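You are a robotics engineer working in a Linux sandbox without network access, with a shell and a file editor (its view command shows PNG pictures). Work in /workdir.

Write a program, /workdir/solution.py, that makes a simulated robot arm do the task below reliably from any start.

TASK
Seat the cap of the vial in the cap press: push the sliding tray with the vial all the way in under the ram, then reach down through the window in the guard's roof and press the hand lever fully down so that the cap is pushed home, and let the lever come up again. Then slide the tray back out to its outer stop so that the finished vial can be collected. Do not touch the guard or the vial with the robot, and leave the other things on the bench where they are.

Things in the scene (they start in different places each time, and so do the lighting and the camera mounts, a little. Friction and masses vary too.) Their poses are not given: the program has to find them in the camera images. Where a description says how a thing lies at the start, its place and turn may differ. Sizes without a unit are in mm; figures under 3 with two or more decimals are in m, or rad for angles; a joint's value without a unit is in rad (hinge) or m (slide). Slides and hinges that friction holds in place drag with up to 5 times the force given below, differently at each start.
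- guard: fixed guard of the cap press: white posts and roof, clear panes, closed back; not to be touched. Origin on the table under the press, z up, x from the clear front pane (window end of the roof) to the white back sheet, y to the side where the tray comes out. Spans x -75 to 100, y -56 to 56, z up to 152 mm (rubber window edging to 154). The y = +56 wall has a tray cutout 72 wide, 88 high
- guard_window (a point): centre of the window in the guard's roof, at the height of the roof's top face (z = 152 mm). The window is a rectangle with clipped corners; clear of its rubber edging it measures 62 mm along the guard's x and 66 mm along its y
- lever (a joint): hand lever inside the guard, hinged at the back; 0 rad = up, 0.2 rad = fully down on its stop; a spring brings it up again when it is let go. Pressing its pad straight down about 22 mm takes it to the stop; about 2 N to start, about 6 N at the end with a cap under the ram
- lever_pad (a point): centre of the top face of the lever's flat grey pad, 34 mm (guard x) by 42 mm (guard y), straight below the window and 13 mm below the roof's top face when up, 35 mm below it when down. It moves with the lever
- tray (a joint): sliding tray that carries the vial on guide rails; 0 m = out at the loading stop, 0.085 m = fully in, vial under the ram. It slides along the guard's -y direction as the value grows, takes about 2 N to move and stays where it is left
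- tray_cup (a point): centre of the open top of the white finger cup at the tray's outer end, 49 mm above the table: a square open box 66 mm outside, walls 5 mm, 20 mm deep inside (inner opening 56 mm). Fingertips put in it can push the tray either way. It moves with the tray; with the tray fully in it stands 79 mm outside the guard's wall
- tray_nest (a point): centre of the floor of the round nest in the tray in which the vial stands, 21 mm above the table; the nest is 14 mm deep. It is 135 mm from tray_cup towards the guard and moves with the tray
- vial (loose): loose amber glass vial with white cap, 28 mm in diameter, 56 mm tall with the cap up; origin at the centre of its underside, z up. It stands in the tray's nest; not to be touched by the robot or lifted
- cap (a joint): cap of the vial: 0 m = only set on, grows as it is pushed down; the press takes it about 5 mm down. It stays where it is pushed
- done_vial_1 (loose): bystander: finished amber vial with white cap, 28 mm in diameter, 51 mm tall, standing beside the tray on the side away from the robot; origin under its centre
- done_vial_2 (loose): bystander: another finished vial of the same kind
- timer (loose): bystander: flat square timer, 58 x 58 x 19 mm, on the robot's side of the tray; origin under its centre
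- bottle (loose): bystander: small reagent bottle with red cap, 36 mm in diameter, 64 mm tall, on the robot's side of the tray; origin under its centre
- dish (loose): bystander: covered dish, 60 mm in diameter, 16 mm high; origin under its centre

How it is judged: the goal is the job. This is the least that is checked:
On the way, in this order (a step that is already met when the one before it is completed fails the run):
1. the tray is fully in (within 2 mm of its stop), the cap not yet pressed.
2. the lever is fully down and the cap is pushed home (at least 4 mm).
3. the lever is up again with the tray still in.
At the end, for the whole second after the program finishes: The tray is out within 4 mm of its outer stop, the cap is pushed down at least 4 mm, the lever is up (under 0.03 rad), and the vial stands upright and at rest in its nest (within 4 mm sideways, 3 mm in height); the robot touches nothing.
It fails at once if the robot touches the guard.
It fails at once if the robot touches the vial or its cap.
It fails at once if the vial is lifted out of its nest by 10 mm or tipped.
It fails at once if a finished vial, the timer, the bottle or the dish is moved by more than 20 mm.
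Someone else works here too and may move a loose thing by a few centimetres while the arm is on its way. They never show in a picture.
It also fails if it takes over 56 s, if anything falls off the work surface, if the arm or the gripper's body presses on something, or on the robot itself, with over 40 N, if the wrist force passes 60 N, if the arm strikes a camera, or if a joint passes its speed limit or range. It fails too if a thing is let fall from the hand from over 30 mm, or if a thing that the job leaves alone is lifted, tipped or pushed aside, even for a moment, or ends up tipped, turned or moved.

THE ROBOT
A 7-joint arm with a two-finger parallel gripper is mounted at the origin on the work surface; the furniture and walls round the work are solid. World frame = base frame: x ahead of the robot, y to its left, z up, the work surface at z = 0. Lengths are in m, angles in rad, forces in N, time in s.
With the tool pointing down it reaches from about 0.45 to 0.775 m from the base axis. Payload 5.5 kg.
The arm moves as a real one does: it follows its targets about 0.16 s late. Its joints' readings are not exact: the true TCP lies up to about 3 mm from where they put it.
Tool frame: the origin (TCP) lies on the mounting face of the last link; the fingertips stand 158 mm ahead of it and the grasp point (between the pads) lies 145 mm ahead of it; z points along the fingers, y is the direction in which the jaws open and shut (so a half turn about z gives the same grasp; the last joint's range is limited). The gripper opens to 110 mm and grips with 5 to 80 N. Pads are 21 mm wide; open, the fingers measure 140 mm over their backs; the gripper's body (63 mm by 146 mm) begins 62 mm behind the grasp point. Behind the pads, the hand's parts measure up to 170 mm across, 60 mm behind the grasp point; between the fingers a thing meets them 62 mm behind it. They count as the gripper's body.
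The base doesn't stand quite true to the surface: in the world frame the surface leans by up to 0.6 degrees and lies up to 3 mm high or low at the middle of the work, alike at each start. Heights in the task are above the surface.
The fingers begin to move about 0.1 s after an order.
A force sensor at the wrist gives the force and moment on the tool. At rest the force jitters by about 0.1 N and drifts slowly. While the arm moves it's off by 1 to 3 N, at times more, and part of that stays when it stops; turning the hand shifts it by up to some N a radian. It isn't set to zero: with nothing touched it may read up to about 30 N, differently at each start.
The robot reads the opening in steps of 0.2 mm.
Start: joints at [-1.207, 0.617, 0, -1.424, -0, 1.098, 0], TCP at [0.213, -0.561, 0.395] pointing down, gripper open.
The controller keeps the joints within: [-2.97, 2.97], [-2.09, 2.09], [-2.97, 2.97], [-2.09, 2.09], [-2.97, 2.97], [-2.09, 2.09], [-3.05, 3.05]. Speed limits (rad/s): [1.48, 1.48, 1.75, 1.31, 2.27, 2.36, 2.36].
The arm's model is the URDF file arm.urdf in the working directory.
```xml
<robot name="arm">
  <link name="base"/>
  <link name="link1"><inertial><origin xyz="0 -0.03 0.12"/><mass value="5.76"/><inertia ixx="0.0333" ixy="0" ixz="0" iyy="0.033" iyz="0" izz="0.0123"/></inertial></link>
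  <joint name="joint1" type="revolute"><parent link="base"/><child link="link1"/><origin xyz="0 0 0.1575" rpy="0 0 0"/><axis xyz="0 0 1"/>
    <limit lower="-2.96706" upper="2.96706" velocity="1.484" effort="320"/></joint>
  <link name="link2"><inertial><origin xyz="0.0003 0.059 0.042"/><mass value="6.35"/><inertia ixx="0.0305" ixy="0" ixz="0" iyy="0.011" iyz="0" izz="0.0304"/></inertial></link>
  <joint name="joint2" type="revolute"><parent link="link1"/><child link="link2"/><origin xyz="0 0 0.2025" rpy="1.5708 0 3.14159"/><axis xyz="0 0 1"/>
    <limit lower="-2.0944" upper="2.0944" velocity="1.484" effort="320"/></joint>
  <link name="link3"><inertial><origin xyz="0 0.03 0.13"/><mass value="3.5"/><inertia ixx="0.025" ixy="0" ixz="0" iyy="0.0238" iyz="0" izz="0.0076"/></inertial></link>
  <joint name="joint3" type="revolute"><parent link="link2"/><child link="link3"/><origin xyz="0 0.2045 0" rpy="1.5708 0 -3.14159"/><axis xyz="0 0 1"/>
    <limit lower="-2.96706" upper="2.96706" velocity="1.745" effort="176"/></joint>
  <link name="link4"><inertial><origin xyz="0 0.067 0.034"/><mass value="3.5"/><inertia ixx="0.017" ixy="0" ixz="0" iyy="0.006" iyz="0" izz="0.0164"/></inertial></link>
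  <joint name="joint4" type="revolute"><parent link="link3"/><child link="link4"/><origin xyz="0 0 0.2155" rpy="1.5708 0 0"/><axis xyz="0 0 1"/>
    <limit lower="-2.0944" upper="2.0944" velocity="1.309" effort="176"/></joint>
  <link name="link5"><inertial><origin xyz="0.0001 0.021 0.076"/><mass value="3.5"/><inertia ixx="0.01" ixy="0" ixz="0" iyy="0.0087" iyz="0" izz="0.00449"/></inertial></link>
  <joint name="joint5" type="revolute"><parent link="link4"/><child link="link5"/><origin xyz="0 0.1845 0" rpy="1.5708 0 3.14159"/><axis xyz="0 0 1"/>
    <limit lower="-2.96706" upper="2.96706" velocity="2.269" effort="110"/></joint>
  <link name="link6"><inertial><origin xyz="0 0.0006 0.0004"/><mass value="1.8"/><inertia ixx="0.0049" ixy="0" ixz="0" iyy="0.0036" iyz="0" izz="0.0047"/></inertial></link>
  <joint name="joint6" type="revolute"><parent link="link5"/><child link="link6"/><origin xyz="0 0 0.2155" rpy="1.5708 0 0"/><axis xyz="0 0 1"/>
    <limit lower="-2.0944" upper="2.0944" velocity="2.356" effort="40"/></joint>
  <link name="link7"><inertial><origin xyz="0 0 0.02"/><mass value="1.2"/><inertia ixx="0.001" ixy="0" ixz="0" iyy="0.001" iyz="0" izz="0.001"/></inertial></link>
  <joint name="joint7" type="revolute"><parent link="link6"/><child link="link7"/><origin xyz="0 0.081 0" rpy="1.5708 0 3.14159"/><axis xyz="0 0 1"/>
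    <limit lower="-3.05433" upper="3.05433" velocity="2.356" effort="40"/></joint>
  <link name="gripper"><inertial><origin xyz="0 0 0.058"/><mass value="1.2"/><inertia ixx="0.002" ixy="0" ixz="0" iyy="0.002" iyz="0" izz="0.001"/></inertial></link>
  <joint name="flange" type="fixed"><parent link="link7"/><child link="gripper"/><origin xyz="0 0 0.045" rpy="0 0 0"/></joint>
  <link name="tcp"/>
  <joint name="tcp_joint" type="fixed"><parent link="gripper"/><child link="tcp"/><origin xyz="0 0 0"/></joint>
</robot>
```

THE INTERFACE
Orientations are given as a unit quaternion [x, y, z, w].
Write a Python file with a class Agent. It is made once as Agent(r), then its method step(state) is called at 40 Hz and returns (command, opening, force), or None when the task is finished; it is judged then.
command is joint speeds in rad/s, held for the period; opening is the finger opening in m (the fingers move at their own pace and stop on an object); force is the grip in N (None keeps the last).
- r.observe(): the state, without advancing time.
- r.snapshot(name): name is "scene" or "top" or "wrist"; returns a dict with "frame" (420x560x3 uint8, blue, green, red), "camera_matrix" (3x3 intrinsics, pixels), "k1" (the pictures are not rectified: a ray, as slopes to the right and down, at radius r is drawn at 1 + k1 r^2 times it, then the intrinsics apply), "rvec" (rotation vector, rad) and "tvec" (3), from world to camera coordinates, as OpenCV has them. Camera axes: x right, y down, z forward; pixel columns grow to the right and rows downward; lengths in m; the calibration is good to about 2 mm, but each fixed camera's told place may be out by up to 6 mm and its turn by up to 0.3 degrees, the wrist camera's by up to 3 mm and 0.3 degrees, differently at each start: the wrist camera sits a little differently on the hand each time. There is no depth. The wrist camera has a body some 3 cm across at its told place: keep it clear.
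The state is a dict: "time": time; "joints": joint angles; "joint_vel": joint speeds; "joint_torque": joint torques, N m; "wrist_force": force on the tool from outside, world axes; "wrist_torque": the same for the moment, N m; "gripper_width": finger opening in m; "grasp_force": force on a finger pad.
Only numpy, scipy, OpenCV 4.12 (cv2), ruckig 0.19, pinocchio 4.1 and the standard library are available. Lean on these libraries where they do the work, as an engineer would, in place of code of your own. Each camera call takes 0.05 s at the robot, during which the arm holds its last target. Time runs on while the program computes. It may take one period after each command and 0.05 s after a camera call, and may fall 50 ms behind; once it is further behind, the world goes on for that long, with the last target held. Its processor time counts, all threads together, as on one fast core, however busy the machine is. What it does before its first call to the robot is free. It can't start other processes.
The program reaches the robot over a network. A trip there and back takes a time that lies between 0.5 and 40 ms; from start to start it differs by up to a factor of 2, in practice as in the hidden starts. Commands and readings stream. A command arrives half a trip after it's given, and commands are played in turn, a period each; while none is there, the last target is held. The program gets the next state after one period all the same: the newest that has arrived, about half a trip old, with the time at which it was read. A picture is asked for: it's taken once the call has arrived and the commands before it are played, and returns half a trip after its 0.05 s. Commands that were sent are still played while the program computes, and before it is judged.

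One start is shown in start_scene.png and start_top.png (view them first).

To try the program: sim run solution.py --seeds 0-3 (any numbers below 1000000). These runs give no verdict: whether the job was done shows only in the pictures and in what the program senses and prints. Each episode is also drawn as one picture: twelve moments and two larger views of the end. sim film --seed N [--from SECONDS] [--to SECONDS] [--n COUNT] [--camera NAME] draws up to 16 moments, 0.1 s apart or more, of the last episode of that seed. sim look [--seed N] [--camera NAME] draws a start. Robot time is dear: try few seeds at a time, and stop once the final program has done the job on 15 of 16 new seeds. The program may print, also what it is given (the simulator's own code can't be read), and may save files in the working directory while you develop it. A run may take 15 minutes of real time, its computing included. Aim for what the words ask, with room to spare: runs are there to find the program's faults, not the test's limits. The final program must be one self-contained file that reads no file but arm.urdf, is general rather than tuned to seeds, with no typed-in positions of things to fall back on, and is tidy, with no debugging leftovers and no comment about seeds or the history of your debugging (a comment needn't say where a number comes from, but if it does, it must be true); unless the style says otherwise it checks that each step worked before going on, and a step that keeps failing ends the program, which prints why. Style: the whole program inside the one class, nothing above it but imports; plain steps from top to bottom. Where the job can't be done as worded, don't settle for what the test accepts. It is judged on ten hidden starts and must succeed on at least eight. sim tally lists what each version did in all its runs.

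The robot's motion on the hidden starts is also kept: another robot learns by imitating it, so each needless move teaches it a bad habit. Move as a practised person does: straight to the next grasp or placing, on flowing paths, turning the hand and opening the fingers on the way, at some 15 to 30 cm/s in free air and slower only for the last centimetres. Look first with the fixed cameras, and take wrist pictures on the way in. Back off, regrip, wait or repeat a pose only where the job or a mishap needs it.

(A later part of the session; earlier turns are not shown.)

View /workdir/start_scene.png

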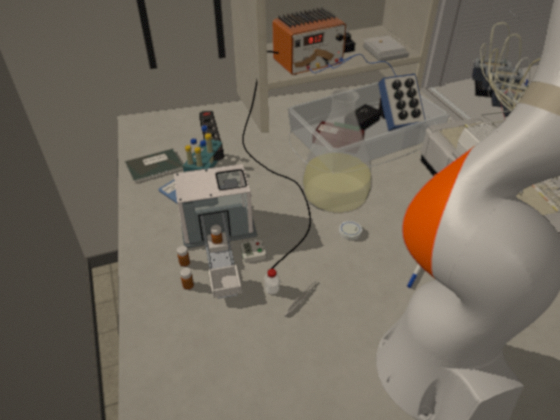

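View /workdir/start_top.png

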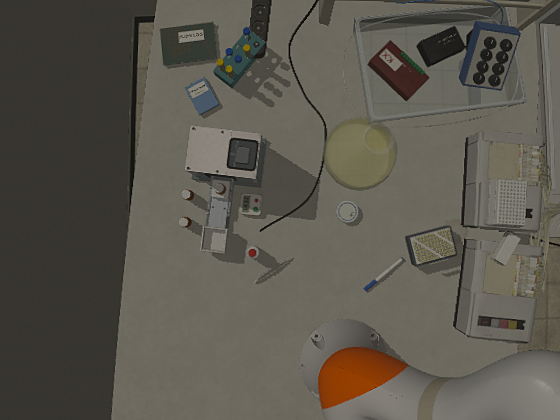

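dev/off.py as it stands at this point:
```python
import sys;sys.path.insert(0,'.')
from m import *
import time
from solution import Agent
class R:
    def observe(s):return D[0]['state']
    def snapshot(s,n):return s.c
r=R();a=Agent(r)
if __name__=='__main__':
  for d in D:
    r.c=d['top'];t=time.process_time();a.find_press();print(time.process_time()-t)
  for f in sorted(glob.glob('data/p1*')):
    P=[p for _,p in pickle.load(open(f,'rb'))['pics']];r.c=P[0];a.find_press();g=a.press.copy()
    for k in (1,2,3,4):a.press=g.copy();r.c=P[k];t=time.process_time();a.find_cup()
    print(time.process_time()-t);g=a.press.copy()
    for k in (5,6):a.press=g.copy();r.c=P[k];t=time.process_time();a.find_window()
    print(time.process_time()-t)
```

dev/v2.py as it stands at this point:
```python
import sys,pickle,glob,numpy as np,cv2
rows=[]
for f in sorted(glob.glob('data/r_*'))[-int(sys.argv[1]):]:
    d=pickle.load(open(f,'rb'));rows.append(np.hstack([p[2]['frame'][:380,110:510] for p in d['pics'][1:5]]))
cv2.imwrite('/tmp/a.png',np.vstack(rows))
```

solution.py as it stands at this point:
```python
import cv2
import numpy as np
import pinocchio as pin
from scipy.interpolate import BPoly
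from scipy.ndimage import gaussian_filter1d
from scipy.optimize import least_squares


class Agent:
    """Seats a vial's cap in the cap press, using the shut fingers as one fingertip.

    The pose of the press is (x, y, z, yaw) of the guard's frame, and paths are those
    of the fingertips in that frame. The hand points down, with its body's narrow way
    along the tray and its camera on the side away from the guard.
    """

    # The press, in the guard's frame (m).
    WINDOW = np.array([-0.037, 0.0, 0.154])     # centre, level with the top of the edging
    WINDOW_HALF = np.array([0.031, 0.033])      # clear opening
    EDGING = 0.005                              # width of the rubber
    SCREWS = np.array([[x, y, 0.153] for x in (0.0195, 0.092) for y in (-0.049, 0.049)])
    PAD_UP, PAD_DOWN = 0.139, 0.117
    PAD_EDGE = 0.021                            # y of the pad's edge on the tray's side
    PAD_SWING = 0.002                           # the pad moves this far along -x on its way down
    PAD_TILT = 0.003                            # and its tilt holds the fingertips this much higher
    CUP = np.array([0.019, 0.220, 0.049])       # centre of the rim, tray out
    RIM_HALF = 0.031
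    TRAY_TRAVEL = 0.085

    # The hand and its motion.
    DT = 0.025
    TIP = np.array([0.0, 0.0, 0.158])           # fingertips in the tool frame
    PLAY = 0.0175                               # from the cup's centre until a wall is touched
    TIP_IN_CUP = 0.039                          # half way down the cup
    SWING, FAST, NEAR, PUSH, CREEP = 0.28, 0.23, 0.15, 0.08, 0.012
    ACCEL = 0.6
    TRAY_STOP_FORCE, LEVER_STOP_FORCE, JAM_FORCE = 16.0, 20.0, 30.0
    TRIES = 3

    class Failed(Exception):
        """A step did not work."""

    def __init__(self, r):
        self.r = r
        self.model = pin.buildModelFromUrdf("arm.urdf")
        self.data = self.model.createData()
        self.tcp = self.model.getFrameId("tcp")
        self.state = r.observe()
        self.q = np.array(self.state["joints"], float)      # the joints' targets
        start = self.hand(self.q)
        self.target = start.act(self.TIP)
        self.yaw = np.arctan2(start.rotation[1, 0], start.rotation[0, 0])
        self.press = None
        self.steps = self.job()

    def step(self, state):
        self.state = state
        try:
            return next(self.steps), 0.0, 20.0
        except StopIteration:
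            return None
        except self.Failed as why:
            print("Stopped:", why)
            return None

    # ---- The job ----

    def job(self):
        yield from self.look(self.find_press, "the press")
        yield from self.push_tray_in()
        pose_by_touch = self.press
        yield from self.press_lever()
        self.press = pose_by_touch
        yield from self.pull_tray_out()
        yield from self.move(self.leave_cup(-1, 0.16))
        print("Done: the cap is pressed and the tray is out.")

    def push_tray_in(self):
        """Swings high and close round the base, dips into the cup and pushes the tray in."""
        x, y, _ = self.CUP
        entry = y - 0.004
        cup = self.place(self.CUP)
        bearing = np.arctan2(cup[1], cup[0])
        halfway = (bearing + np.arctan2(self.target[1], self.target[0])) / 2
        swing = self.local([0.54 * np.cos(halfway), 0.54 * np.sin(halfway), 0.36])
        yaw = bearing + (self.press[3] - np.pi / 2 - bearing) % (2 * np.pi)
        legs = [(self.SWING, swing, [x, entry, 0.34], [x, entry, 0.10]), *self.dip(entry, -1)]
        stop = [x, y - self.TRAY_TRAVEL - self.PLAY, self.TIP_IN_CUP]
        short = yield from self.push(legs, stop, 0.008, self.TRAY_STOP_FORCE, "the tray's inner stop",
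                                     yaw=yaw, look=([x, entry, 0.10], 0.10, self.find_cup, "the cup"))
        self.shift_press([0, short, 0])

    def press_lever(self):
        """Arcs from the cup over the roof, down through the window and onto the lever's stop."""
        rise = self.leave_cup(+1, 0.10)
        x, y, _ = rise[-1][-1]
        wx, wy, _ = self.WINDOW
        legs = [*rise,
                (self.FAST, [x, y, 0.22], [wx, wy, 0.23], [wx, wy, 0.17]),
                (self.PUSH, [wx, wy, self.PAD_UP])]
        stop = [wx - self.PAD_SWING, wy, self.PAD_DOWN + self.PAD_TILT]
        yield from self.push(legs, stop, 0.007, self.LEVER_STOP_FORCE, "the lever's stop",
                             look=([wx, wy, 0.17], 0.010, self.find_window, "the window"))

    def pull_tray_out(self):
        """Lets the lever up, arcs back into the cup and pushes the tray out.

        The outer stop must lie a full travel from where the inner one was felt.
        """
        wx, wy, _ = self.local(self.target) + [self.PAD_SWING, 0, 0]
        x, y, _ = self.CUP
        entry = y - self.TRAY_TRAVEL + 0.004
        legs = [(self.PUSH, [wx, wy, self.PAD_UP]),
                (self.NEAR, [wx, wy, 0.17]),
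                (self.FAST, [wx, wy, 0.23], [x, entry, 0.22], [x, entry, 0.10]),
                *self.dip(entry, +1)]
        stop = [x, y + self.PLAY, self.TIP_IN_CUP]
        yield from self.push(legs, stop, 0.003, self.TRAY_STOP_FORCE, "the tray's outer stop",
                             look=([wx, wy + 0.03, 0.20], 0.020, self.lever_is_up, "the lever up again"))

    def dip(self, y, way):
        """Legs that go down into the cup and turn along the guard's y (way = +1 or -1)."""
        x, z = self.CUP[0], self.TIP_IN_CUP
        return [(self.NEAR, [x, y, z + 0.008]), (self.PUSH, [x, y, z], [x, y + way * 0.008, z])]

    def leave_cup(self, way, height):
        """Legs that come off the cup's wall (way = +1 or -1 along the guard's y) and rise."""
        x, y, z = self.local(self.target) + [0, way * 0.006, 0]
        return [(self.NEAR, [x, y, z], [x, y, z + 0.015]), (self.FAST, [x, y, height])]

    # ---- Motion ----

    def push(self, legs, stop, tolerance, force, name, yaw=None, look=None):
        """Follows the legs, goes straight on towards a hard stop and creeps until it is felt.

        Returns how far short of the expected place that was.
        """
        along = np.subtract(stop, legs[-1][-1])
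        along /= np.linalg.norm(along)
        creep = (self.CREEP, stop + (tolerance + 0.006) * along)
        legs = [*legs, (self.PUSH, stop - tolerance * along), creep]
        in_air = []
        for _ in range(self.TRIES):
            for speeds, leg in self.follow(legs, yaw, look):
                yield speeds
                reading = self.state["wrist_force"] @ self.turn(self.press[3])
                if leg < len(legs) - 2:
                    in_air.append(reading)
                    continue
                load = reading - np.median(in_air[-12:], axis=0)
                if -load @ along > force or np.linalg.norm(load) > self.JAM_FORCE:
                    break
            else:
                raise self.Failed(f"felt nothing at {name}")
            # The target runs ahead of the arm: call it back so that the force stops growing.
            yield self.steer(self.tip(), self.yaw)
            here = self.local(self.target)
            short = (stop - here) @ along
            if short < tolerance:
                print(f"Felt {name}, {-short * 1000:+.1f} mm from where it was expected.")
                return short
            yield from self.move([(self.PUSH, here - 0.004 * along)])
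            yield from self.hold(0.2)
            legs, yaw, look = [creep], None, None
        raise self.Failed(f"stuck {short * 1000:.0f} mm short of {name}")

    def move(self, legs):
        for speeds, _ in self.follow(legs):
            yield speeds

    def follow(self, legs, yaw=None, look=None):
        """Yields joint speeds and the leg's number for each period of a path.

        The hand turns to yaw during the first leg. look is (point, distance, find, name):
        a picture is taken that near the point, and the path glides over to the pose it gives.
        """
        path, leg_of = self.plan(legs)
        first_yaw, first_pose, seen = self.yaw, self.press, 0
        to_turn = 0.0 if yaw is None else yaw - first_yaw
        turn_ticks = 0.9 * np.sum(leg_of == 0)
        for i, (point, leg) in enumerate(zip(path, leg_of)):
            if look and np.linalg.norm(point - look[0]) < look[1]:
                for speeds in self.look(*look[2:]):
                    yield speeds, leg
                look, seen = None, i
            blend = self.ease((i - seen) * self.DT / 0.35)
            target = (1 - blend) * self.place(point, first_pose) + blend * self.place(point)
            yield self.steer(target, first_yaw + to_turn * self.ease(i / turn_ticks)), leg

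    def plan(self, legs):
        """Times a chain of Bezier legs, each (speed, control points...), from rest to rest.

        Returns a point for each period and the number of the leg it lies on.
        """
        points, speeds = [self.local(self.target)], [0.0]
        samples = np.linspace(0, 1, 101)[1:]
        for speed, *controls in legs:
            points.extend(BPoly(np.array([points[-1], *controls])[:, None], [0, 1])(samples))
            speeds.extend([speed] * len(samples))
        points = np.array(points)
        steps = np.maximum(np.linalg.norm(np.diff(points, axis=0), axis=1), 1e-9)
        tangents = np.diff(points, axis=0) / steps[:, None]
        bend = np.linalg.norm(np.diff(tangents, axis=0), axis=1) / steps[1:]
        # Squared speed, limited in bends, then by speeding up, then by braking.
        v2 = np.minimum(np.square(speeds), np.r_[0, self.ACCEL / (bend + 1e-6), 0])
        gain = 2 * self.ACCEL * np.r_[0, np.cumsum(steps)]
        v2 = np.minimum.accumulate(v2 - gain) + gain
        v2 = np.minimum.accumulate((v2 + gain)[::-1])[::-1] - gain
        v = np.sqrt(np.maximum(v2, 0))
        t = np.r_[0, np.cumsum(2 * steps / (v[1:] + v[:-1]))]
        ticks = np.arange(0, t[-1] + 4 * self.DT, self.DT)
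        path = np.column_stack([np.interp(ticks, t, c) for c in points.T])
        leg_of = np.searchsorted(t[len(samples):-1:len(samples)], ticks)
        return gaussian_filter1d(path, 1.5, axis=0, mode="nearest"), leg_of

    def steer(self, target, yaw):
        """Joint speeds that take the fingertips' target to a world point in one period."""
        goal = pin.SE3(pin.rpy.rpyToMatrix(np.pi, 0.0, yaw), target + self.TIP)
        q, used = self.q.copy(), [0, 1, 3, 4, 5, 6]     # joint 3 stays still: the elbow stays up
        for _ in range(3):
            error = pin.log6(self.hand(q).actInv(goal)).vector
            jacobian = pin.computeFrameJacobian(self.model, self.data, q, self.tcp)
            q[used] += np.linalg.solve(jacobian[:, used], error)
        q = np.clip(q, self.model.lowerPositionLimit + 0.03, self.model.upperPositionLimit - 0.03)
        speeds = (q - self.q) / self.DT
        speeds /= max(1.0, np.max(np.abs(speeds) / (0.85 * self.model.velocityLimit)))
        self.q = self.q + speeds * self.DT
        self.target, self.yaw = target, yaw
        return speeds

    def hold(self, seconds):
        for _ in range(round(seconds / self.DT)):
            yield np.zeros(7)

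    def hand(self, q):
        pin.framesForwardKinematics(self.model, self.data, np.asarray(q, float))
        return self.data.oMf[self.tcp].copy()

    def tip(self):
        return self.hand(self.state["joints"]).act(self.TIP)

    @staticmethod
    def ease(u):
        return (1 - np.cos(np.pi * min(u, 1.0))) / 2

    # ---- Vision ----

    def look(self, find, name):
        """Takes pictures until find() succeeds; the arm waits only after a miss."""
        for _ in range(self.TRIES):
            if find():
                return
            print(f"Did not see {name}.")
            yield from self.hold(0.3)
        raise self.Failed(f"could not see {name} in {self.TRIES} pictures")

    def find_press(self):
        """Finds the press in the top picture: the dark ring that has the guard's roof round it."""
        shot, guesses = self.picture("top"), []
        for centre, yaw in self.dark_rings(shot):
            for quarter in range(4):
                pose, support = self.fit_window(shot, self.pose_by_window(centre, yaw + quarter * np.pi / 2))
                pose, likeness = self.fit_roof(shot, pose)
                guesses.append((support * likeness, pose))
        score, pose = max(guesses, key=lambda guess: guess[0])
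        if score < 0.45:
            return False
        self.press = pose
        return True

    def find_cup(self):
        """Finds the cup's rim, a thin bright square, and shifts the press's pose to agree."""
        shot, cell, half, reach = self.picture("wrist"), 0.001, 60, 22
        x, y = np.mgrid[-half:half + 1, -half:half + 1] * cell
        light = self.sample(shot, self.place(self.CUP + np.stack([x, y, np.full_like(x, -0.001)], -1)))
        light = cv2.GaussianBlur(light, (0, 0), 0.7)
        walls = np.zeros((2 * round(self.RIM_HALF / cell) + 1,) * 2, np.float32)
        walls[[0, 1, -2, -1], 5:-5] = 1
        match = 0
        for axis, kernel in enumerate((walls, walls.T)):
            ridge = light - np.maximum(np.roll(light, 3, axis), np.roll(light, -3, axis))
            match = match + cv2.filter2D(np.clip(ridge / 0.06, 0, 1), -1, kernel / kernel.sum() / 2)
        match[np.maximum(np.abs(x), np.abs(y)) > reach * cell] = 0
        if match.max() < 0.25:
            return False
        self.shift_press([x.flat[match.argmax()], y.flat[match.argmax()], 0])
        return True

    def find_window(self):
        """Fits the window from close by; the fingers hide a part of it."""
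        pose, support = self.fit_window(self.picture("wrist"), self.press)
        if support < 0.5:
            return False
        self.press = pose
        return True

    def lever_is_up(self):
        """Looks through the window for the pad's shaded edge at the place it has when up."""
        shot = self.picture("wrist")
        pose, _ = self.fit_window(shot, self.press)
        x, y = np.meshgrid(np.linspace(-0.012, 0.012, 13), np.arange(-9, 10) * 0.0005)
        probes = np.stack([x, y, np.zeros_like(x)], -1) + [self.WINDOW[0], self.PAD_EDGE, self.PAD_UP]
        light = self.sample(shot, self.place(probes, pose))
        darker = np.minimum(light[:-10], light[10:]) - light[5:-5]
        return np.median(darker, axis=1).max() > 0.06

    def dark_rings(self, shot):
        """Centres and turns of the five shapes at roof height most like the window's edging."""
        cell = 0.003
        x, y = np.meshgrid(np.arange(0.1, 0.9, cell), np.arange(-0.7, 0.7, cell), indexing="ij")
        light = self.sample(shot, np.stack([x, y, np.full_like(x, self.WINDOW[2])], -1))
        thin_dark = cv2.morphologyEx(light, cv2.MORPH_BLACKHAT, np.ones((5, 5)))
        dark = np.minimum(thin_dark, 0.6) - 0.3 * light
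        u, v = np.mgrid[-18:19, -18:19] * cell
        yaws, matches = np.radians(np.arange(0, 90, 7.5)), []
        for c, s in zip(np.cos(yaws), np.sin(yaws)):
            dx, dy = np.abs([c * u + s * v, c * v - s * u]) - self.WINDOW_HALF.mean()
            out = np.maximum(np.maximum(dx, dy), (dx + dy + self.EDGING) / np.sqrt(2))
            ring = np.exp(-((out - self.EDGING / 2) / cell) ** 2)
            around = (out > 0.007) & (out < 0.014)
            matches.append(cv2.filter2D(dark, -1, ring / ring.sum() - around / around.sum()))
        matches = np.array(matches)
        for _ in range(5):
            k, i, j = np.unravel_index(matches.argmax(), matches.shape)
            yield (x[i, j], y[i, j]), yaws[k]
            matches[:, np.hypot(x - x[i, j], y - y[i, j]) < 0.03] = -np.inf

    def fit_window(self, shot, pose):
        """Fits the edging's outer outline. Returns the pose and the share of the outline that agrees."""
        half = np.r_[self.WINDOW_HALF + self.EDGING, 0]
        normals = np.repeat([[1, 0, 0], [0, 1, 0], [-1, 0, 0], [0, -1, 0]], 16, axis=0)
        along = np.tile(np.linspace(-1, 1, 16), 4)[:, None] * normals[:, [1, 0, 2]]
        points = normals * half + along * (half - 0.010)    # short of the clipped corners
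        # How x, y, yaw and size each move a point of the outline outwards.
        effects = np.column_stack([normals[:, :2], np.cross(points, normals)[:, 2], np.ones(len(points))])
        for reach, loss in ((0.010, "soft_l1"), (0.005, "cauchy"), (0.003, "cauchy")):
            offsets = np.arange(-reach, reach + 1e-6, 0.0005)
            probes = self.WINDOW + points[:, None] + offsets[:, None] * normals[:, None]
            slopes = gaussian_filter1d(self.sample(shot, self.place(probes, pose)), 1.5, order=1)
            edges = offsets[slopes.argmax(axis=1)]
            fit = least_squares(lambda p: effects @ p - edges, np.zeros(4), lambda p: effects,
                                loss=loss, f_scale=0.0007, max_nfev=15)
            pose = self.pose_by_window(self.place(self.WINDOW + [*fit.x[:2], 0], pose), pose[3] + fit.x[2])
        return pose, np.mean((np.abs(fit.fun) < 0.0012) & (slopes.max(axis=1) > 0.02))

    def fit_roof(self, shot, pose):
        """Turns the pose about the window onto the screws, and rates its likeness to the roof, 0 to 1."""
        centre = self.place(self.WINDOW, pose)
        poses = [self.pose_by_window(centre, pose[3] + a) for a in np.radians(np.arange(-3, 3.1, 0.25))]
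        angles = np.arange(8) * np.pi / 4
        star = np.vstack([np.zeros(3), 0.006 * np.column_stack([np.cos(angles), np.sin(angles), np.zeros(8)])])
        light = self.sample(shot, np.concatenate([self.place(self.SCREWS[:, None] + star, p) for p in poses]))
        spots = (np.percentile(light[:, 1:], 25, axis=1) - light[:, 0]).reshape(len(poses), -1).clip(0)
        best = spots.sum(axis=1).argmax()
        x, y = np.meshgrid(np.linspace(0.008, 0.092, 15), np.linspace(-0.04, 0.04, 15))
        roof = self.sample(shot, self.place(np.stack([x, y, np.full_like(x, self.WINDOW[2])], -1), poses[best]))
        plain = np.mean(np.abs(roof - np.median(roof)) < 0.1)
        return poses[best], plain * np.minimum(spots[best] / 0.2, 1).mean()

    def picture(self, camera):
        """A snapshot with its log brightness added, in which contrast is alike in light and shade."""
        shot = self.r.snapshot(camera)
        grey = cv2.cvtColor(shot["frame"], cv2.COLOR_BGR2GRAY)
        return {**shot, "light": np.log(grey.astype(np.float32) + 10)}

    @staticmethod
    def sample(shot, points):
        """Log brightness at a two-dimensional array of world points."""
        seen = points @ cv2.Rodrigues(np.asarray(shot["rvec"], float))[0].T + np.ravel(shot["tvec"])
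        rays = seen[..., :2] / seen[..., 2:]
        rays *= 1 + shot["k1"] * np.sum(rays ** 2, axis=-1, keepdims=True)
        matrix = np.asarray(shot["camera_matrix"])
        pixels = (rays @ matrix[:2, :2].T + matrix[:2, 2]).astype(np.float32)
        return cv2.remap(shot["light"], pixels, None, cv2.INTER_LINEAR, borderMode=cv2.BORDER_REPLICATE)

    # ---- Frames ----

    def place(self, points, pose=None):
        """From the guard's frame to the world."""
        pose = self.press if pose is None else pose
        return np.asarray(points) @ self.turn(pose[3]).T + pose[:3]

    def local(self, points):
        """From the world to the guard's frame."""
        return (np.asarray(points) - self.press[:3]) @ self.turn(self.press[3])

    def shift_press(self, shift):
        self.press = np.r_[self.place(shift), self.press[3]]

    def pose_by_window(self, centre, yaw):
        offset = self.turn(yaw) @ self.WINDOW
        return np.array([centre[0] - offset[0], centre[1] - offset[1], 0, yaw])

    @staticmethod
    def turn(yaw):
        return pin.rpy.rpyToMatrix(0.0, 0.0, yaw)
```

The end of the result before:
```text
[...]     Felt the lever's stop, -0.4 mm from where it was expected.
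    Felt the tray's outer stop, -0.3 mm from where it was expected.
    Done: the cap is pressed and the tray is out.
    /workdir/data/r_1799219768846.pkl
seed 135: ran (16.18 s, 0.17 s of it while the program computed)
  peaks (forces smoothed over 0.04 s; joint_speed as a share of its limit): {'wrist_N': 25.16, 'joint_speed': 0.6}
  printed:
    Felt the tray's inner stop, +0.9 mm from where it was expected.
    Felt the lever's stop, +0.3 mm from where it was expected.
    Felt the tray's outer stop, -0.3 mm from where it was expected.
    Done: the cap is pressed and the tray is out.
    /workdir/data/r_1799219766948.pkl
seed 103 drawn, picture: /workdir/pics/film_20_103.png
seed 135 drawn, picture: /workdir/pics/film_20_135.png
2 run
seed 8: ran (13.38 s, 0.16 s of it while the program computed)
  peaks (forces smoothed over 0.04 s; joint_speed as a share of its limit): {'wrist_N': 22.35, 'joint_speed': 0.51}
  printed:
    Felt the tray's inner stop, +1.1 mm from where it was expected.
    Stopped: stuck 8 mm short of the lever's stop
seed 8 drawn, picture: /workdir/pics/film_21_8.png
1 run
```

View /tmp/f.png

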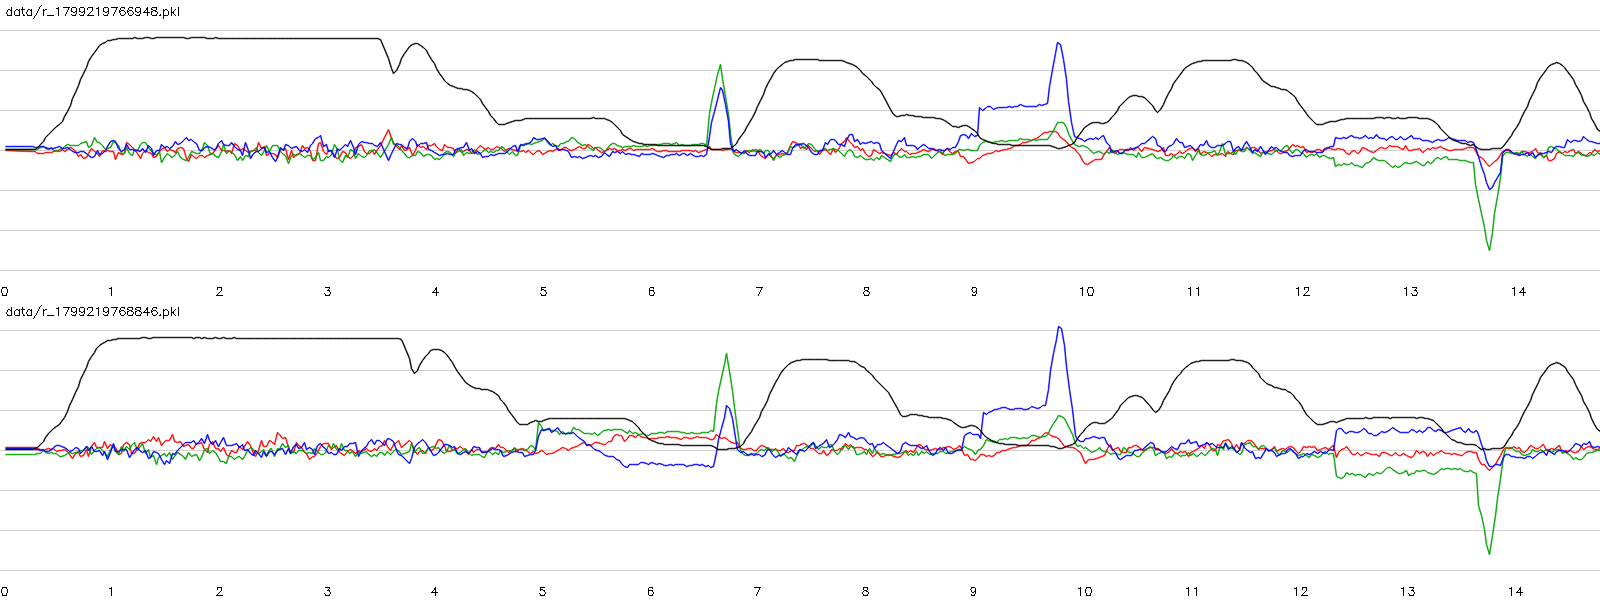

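```bash
cd /workdir; sed -i 's/push(legs, stop, 0.007, self.LEVER/push(legs, stop, 0.005, self.LEVER/' solution.py; cat > dev/v7.py <<'E'
from off import *
rows=[]
for f in sorted(glob.glob('data/r_*'))[-2:]:
    d=pickle.load(open(f,'rb'));P=d['pics'];a.press=P[4][3]
    ims=[]
    for k in (0,-1):
        c=P[k][2];x,z=np.meshgrid(np.arange(-.04,.04,.0002),np.arange(.11,.01,-.0002))
        uv=proj(c,a.place(np.stack([x+.019,0*x+.085,z],-1))).reshape(x.shape+(2,)).astype(np.float32)
        im=cv2.convertScaleAbs(cv2.remap(c['frame'],uv,None,cv2.INTER_CUBIC),alpha=1.5)
        for y in range(0,500,25):cv2.line(im,(0,y),(110,y),(0,255,255));cv2.line(im,(330,y),(400,y),(0,255,255))
        ims.append(im)
    rows+=ims
    r.c=P[3][2];a.find_window();T=np.array([l[2] for l in d['log']]);L=a.local(T)
    m=(L[:,2]<.156)&(L[:,1]<.06)&(abs(L[:,0])<.1)
    print('window clearance x,y',.031-.015-abs(L[m,0]+.037).max(),.033-.0105-abs(L[m,1]).max())
    m=(L[:,2]+.073<.156);print('body to wall',(L[m,1]-.0315-.056).min())
    m=(abs(L[:,1])<.0665)&(abs(L[:,0]-.012)<.103)&((abs(L[:,0]+.037)>.016)|(abs(L[:,1])>.022));print('tip over roof',L[m,2].min()-.154)
    m=np.arange(len(T))<160;dd=np.hypot(T[m,0]-.56,T[m,1]+.035);print('flask axis dist',dd.min(),'tip z',T[m][dd.argmin(),2])
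    F=np.array([l[0]['wrist_force'] for l in d['log']])[:,2];F=F-np.median(F[150:170]);m=(L[:,1]<.03)&(L[:,2]<.145)&(np.arange(len(T))>250)
    print(np.c_[L[m,2]*1000,F[m]].round(1)[:42:2].T)
cv2.imwrite('/tmp/a.png',np.hstack(rows))
E
python3 dev/v7.py
```

View /tmp/a.png

```text
window clearance x,y 0.014439789432142656 0.0221978465776241
body to wall 0.028429188265508963
tip over roof 0.043891287292312675
flask axis dist 0.1487477535277996 tip z 0.30449142235647053
[[144.3 141.3 138.4 135.5 132.6 130.2 128.5 127.4 126.4 125.7 125.  124.3
  123.7 123.1 122.5 121.9 121.3 120.8 120.2 119.7 119.3]
 [  1.1   1.6   4.5   4.6   5.1   4.6  10.9  11.8  11.2  11.6  11.6  11.8
   11.8  12.3  11.9  11.8  11.9  12.1  12.5  21.   27.8]]
window clearance x,y 0.014478870446028101 0.022340440910572103
body to wall 0.0302600349461433
tip over roof 0.04569191858101629
flask axis dist 0.157161826457935 tip z 0.3087951233670825
[[144.3 141.3 138.5 135.5 132.6 130.2 128.6 127.4 126.4 125.7 125.  124.3
  123.7 123.1 122.5 121.9 121.4 120.8 120.4 120.  120.2]
 [ -0.1   0.    4.3   3.8   4.    9.4   9.3  10.1  10.4  10.7  10.2  10.4
   10.4  10.1  10.9  10.6  11.2  15.3  24.1  31.1  26.3]]
```

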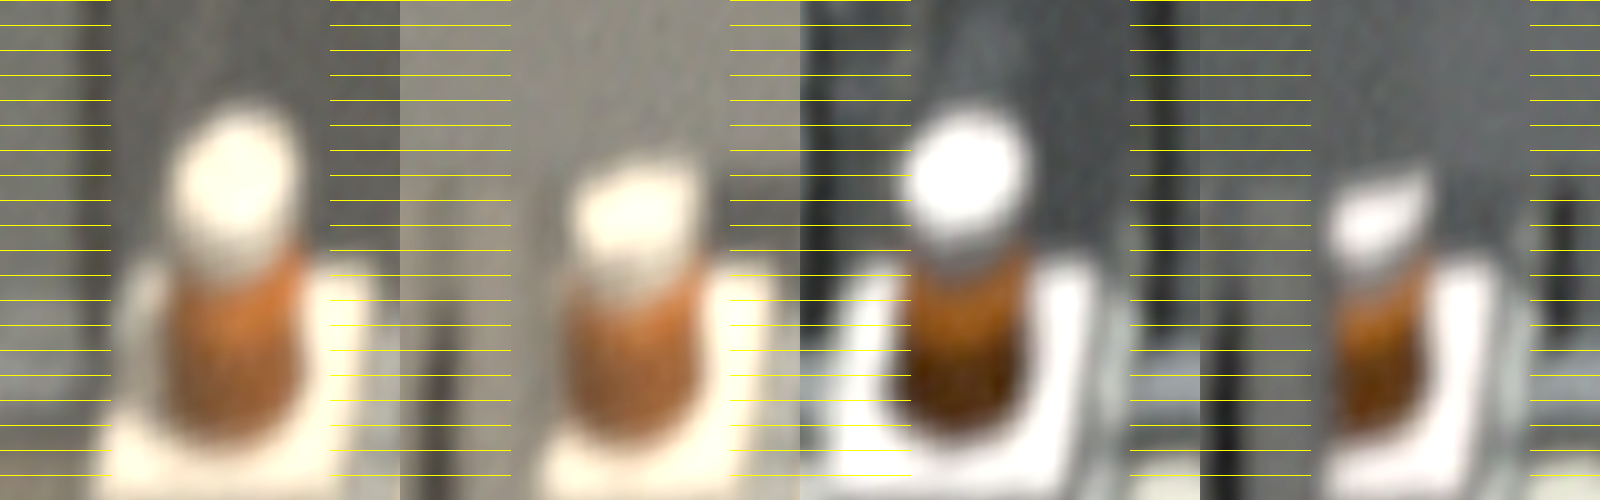

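```bash
cd /workdir; sim run solution.py --seeds 2000-2007 | grep -v drawn
```

```text
seed 2000: ran (16.09 s, 0.17 s of it while the program computed)
  peaks (forces smoothed over 0.04 s; joint_speed as a share of its limit): {'wrist_N': 26.91, 'joint_speed': 0.53}
  printed:
    Felt the tray's inner stop, +1.3 mm from where it was expected.
    Felt the lever's stop, -0.1 mm from where it was expected.
    Felt the tray's outer stop, -0.4 mm from where it was expected.
    Done: the cap is pressed and the tray is out.
seed 2001: ran (16.32 s, 0.17 s of it while the program computed)
  peaks (forces smoothed over 0.04 s; joint_speed as a share of its limit): {'wrist_N': 25.99, 'joint_speed': 0.48}
  printed:
    Felt the tray's inner stop, -0.6 mm from where it was expected.
    Felt the lever's stop, -0.5 mm from where it was expected.
    Felt the tray's outer stop, -0.3 mm from where it was expected.
    Done: the cap is pressed and the tray is out.
seed 2002: ran (16.55 s, 0.17 s of it while the program computed)
  peaks (forces smoothed over 0.04 s; joint_speed as a share of its limit): {'wrist_N': 26.24, 'joint_speed': 0.43}
  printed:
    Felt the tray's inner stop, +1.2 mm from where it was expected.
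    Felt the lever's stop, +0.3 mm from where it was expected.
    Felt the tray's outer stop, -0.3 mm from where it was expected.
    Done: the cap is pressed and the tray is out.
seed 2003: ran (16.24 s, 0.17 s of it while the program computed)
  peaks (forces smoothed over 0.04 s; joint_speed as a share of its limit): {'wrist_N': 26.83, 'joint_speed': 0.49}
  printed:
    Felt the tray's inner stop, +0.3 mm from where it was expected.
    Felt the lever's stop, -0.8 mm from where it was expected.
    Felt the tray's outer stop, -0.4 mm from where it was expected.
    Done: the cap is pressed and the tray is out.
seed 2004: ran (16.17 s, 0.16 s of it while the program computed)
  peaks (forces smoothed over 0.04 s; joint_speed as a share of its limit): {'wrist_N': 26.17, 'joint_speed': 0.52}
  printed:
    Felt the tray's inner stop, +1.7 mm from where it was expected.
    Felt the lever's stop, +0.4 mm from where it was expected.
    Felt the tray's outer stop, -0.3 mm from where it was expected.
    Done: the cap is pressed and the tray is out.
seed 2005: ran (16.42 s, 0.17 s of it while the program computed)
  peaks (forces smoothed over 0.04 s; joint_speed as a share of its limit): {'wrist_N': 26.08, 'joint_speed': 0.47}
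  printed:
    Felt the tray's inner stop, +2.3 mm from where it was expected.
    Felt the lever's stop, -1.1 mm from where it was expected.
    Felt the tray's outer stop, -0.3 mm from where it was expected.
    Done: the cap is pressed and the tray is out.
seed 2006: ran (16.22 s, 0.17 s of it while the program computed)
  peaks (forces smoothed over 0.04 s; joint_speed as a share of its limit): {'wrist_N': 26.76, 'joint_speed': 0.45}
  printed:
    Felt the tray's inner stop, -0.4 mm from where it was expected.
    Felt the lever's stop, +0.6 mm from where it was expected.
    Felt the tray's outer stop, -0.3 mm from where it was expected.
    Done: the cap is pressed and the tray is out.
seed 2007: ran (16.25 s, 0.17 s of it while the program computed)
  peaks (forces smoothed over 0.04 s; joint_speed as a share of its limit): {'wrist_N': 25.68, 'joint_speed': 0.45}
  printed:
    Felt the tray's inner stop, +0.7 mm from where it was expected.
    Felt the lever's stop, -0.7 mm from where it was expected.
    Felt the tray's outer stop, -0.3 mm from where it was expected.
    Done: the cap is pressed and the tray is out.
8 run
```

```bash
cd /workdir; sim run solution.py --seeds 2008-2015; sim tally; python3 - <<'E'
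import cv2,glob,numpy as np
fs=sorted(glob.glob('pics/film_*_20[01][0-9].png'),key=lambda f:f[-8:]);print(len(fs))
T=[cv2.imread(f)[675:][60:330,690:960] for f in fs];T=[cv2.resize(t,(380,380)) for t in T]
cv2.imwrite('/tmp/a.png',np.vstack([np.hstack(T[i:i+4]) for i in range(0,16,4)]))
E
```

View /tmp/a.png

```text
seed 2008: ran (16.42 s, 0.17 s of it while the program computed)
  peaks (forces smoothed over 0.04 s; joint_speed as a share of its limit): {'wrist_N': 28.54, 'joint_speed': 0.47}
  printed:
    Felt the tray's inner stop, -0.7 mm from where it was expected.
    Felt the lever's stop, -0.8 mm from where it was expected.
    Felt the tray's outer stop, -0.2 mm from where it was expected.
    Done: the cap is pressed and the tray is out.
seed 2009: ran (15.89 s, 0.17 s of it while the program computed)
  peaks (forces smoothed over 0.04 s; joint_speed as a share of its limit): {'wrist_N': 29.8, 'joint_speed': 0.53}
  printed:
    Felt the tray's inner stop, -1.8 mm from where it was expected.
    Felt the lever's stop, +0.6 mm from where it was expected.
    Felt the tray's outer stop, -0.4 mm from where it was expected.
    Done: the cap is pressed and the tray is out.
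seed 2010: ran (16.57 s, 0.17 s of it while the program computed)
  peaks (forces smoothed over 0.04 s; joint_speed as a share of its limit): {'wrist_N': 29.0, 'joint_speed': 0.47}
  printed:
    Felt the tray's inner stop, +2.8 mm from where it was expected.
    Felt the lever's stop, -0.5 mm from where it was expected.
    Felt the tray's outer stop, -0.3 mm from where it was expected.
    Done: the cap is pressed and the tray is out.
seed 2011: ran (16.49 s, 0.16 s of it while the program computed)
  peaks (forces smoothed over 0.04 s; joint_speed as a share of its limit): {'wrist_N': 25.33, 'joint_speed': 0.47}
  printed:
    Felt the tray's inner stop, +3.7 mm from where it was expected.
    Felt the lever's stop, -1.0 mm from where it was expected.
    Felt the tray's outer stop, -0.4 mm from where it was expected.
    Done: the cap is pressed and the tray is out.
seed 2012: ran (16.23 s, 0.15 s of it while the program computed)
  peaks (forces smoothed over 0.04 s; joint_speed as a share of its limit): {'wrist_N': 25.82, 'joint_speed': 0.49}
  printed:
    Felt the tray's inner stop, +0.7 mm from where it was expected.
    Felt the lever's stop, -0.7 mm from where it was expected.
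    Felt the tray's outer stop, -0.3 mm from where it was expected.
    Done: the cap is pressed and the tray is out.
seed 2013: ran (16.25 s, 0.17 s of it while the program computed)
  peaks (forces smoothed over 0.04 s; joint_speed as a share of its limit): {'wrist_N': 25.81, 'joint_speed': 0.54}
  printed:
    Felt the tray's inner stop, +3.2 mm from where it was expected.
    Felt the lever's stop, -0.4 mm from where it was expected.
    Felt the tray's outer stop, -0.3 mm from where it was expected.
    Done: the cap is pressed and the tray is out.
seed 2014: ran (16.4 s, 0.14 s of it while the program computed)
  peaks (forces smoothed over 0.04 s; joint_speed as a share of its limit): {'wrist_N': 28.44, 'joint_speed': 0.47}
  printed:
    Felt the tray's inner stop, +1.4 mm from where it was expected.
    Felt the lever's stop, -0.8 mm from where it was expected.
    Felt the tray's outer stop, -0.3 mm from where it was expected.
    Done: the cap is pressed and the tray is out.
seed 2015: ran (15.89 s, 0.17 s of it while the program computed)
  peaks (forces smoothed over 0.04 s; joint_speed as a share of its limit): {'wrist_N': 26.3, 'joint_speed': 0.55}
  printed:
    Felt the tray's inner stop, -1.2 mm from where it was expected.
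    Felt the lever's stop, +0.2 mm from where it was expected.
    Felt the tray's outer stop, -0.3 mm from where it was expected.
    Done: the cap is pressed and the tray is out.
seed 2008 drawn, picture: /workdir/pics/film_37_2008.png
seed 2009 drawn, picture: /workdir/pics/film_37_2009.png
seed 2010 drawn, picture: /workdir/pics/film_37_2010.png
seed 2011 drawn, picture: /workdir/pics/film_37_2011.png
seed 2012 drawn, picture: /workdir/pics/film_37_2012.png
seed 2013 drawn, picture: /workdir/pics/film_37_2013.png
seed 2014 drawn, picture: /workdir/pics/film_37_2014.png
seed 2015 drawn, picture: /workdir/pics/film_37_2015.png
8 run
version 1, dev/probe0.py: 8 runs, on seeds 0-7; peak wrist force 0 N, highest fall 0 mm, largest shift of a thing to be left alone 0 mm
version 2, dev/probe1.py: 2 runs, on seeds 0-1; peak wrist force 2 N, highest fall 0 mm, largest shift of a thing to be left alone 0 mm
version 3, dev/logged.py: 2 runs, on seeds 0-1; peak wrist force 30 N, highest fall 0 mm, largest shift of a thing to be left alone 0 mm
version 4, dev/logged.py: 6 runs, on seeds 2-7; peak wrist force 27 N, highest fall 0 mm, largest shift of a thing to be left alone 0 mm
version 5, dev/logged.py: 2 runs, on seeds 103,135; peak wrist force 29 N, highest fall 0 mm, largest shift of a thing to be left alone 0 mm
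version 6, dev/weak.py: 1 runs, on seeds 8; peak wrist force 22 N, highest fall 0 mm, largest shift of a thing to be left alone 0 mm
version 7, solution.py as it stands: 16 runs, on seeds 2000-2015; peak wrist force 30 N, highest fall 0 mm, largest shift of a thing to be left alone 0 mm
16
```

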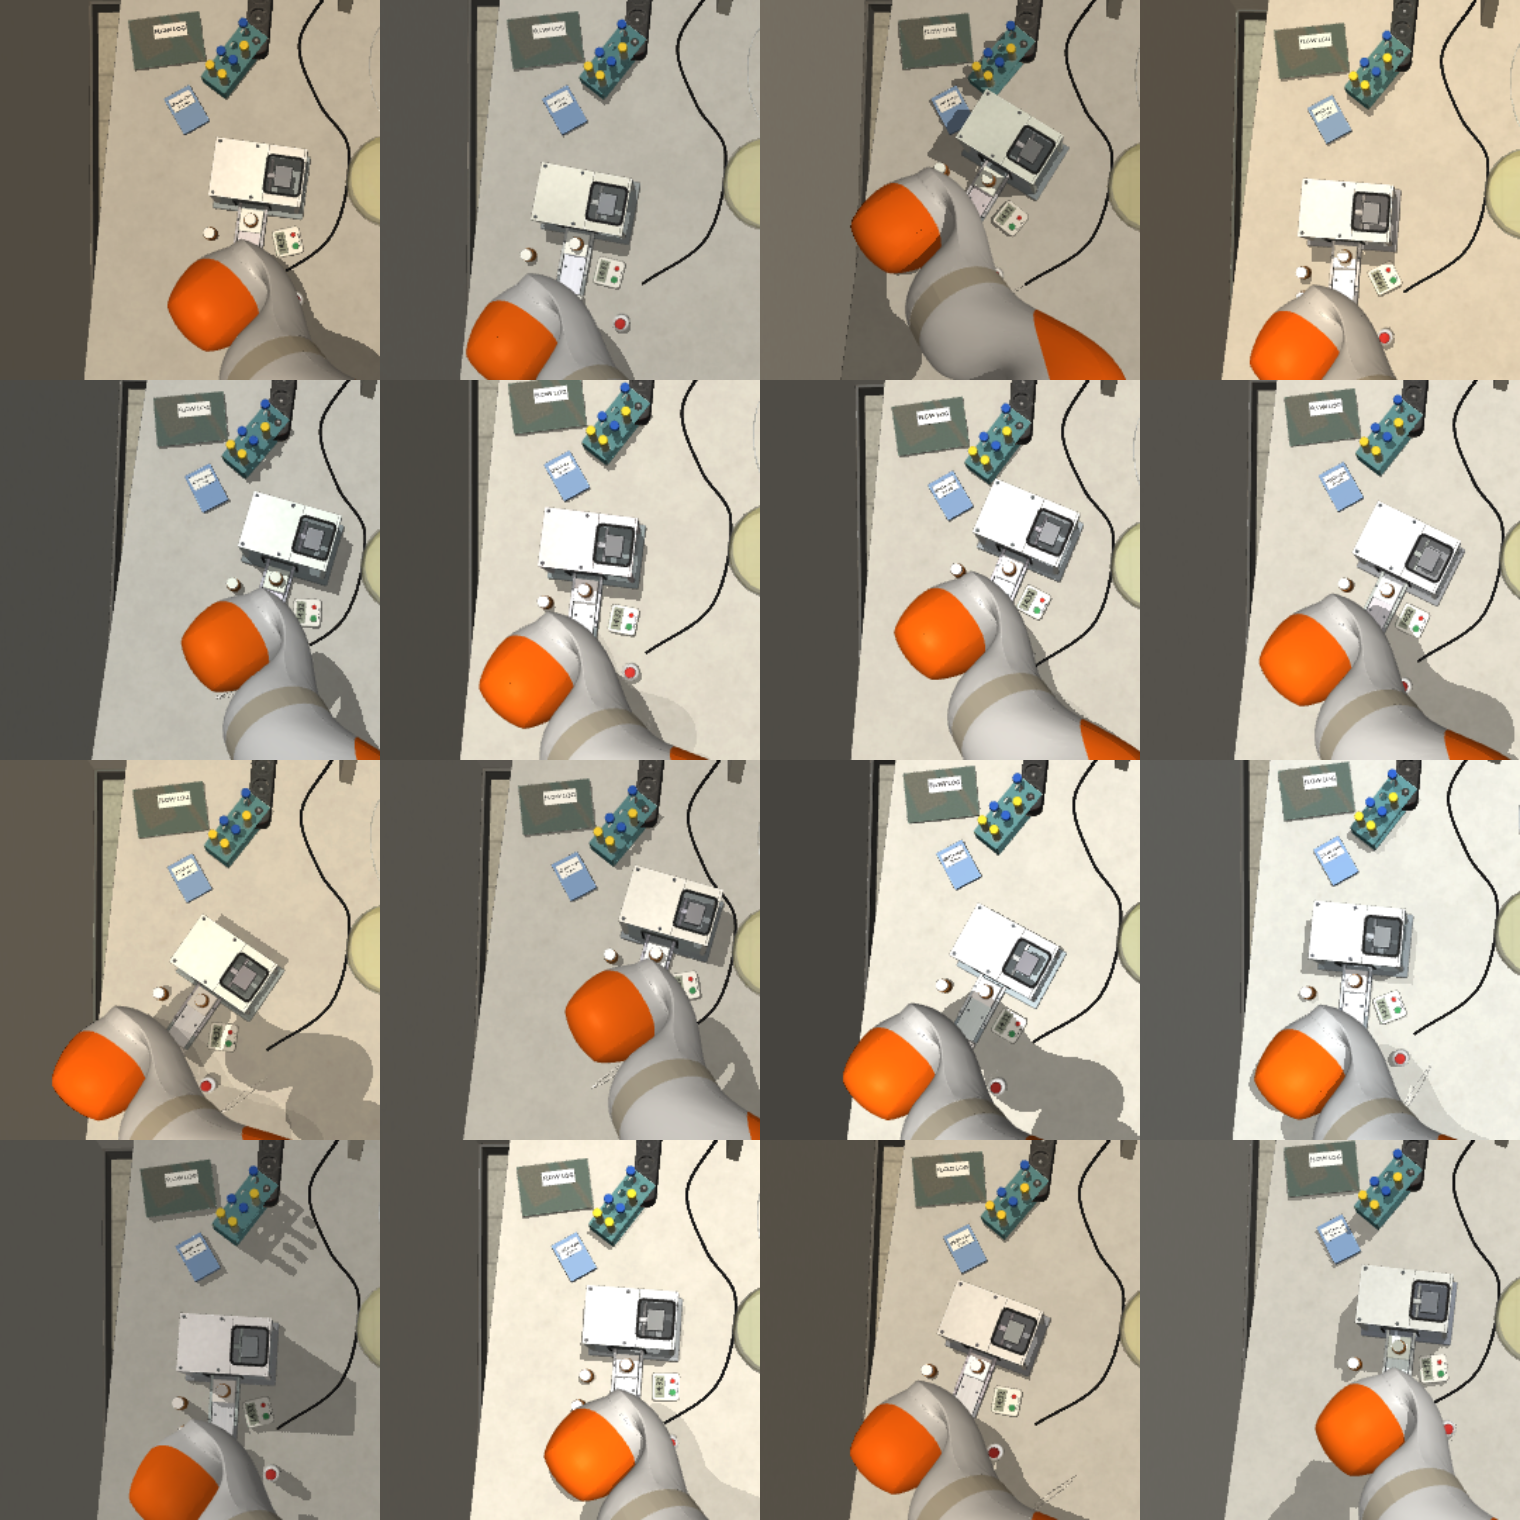

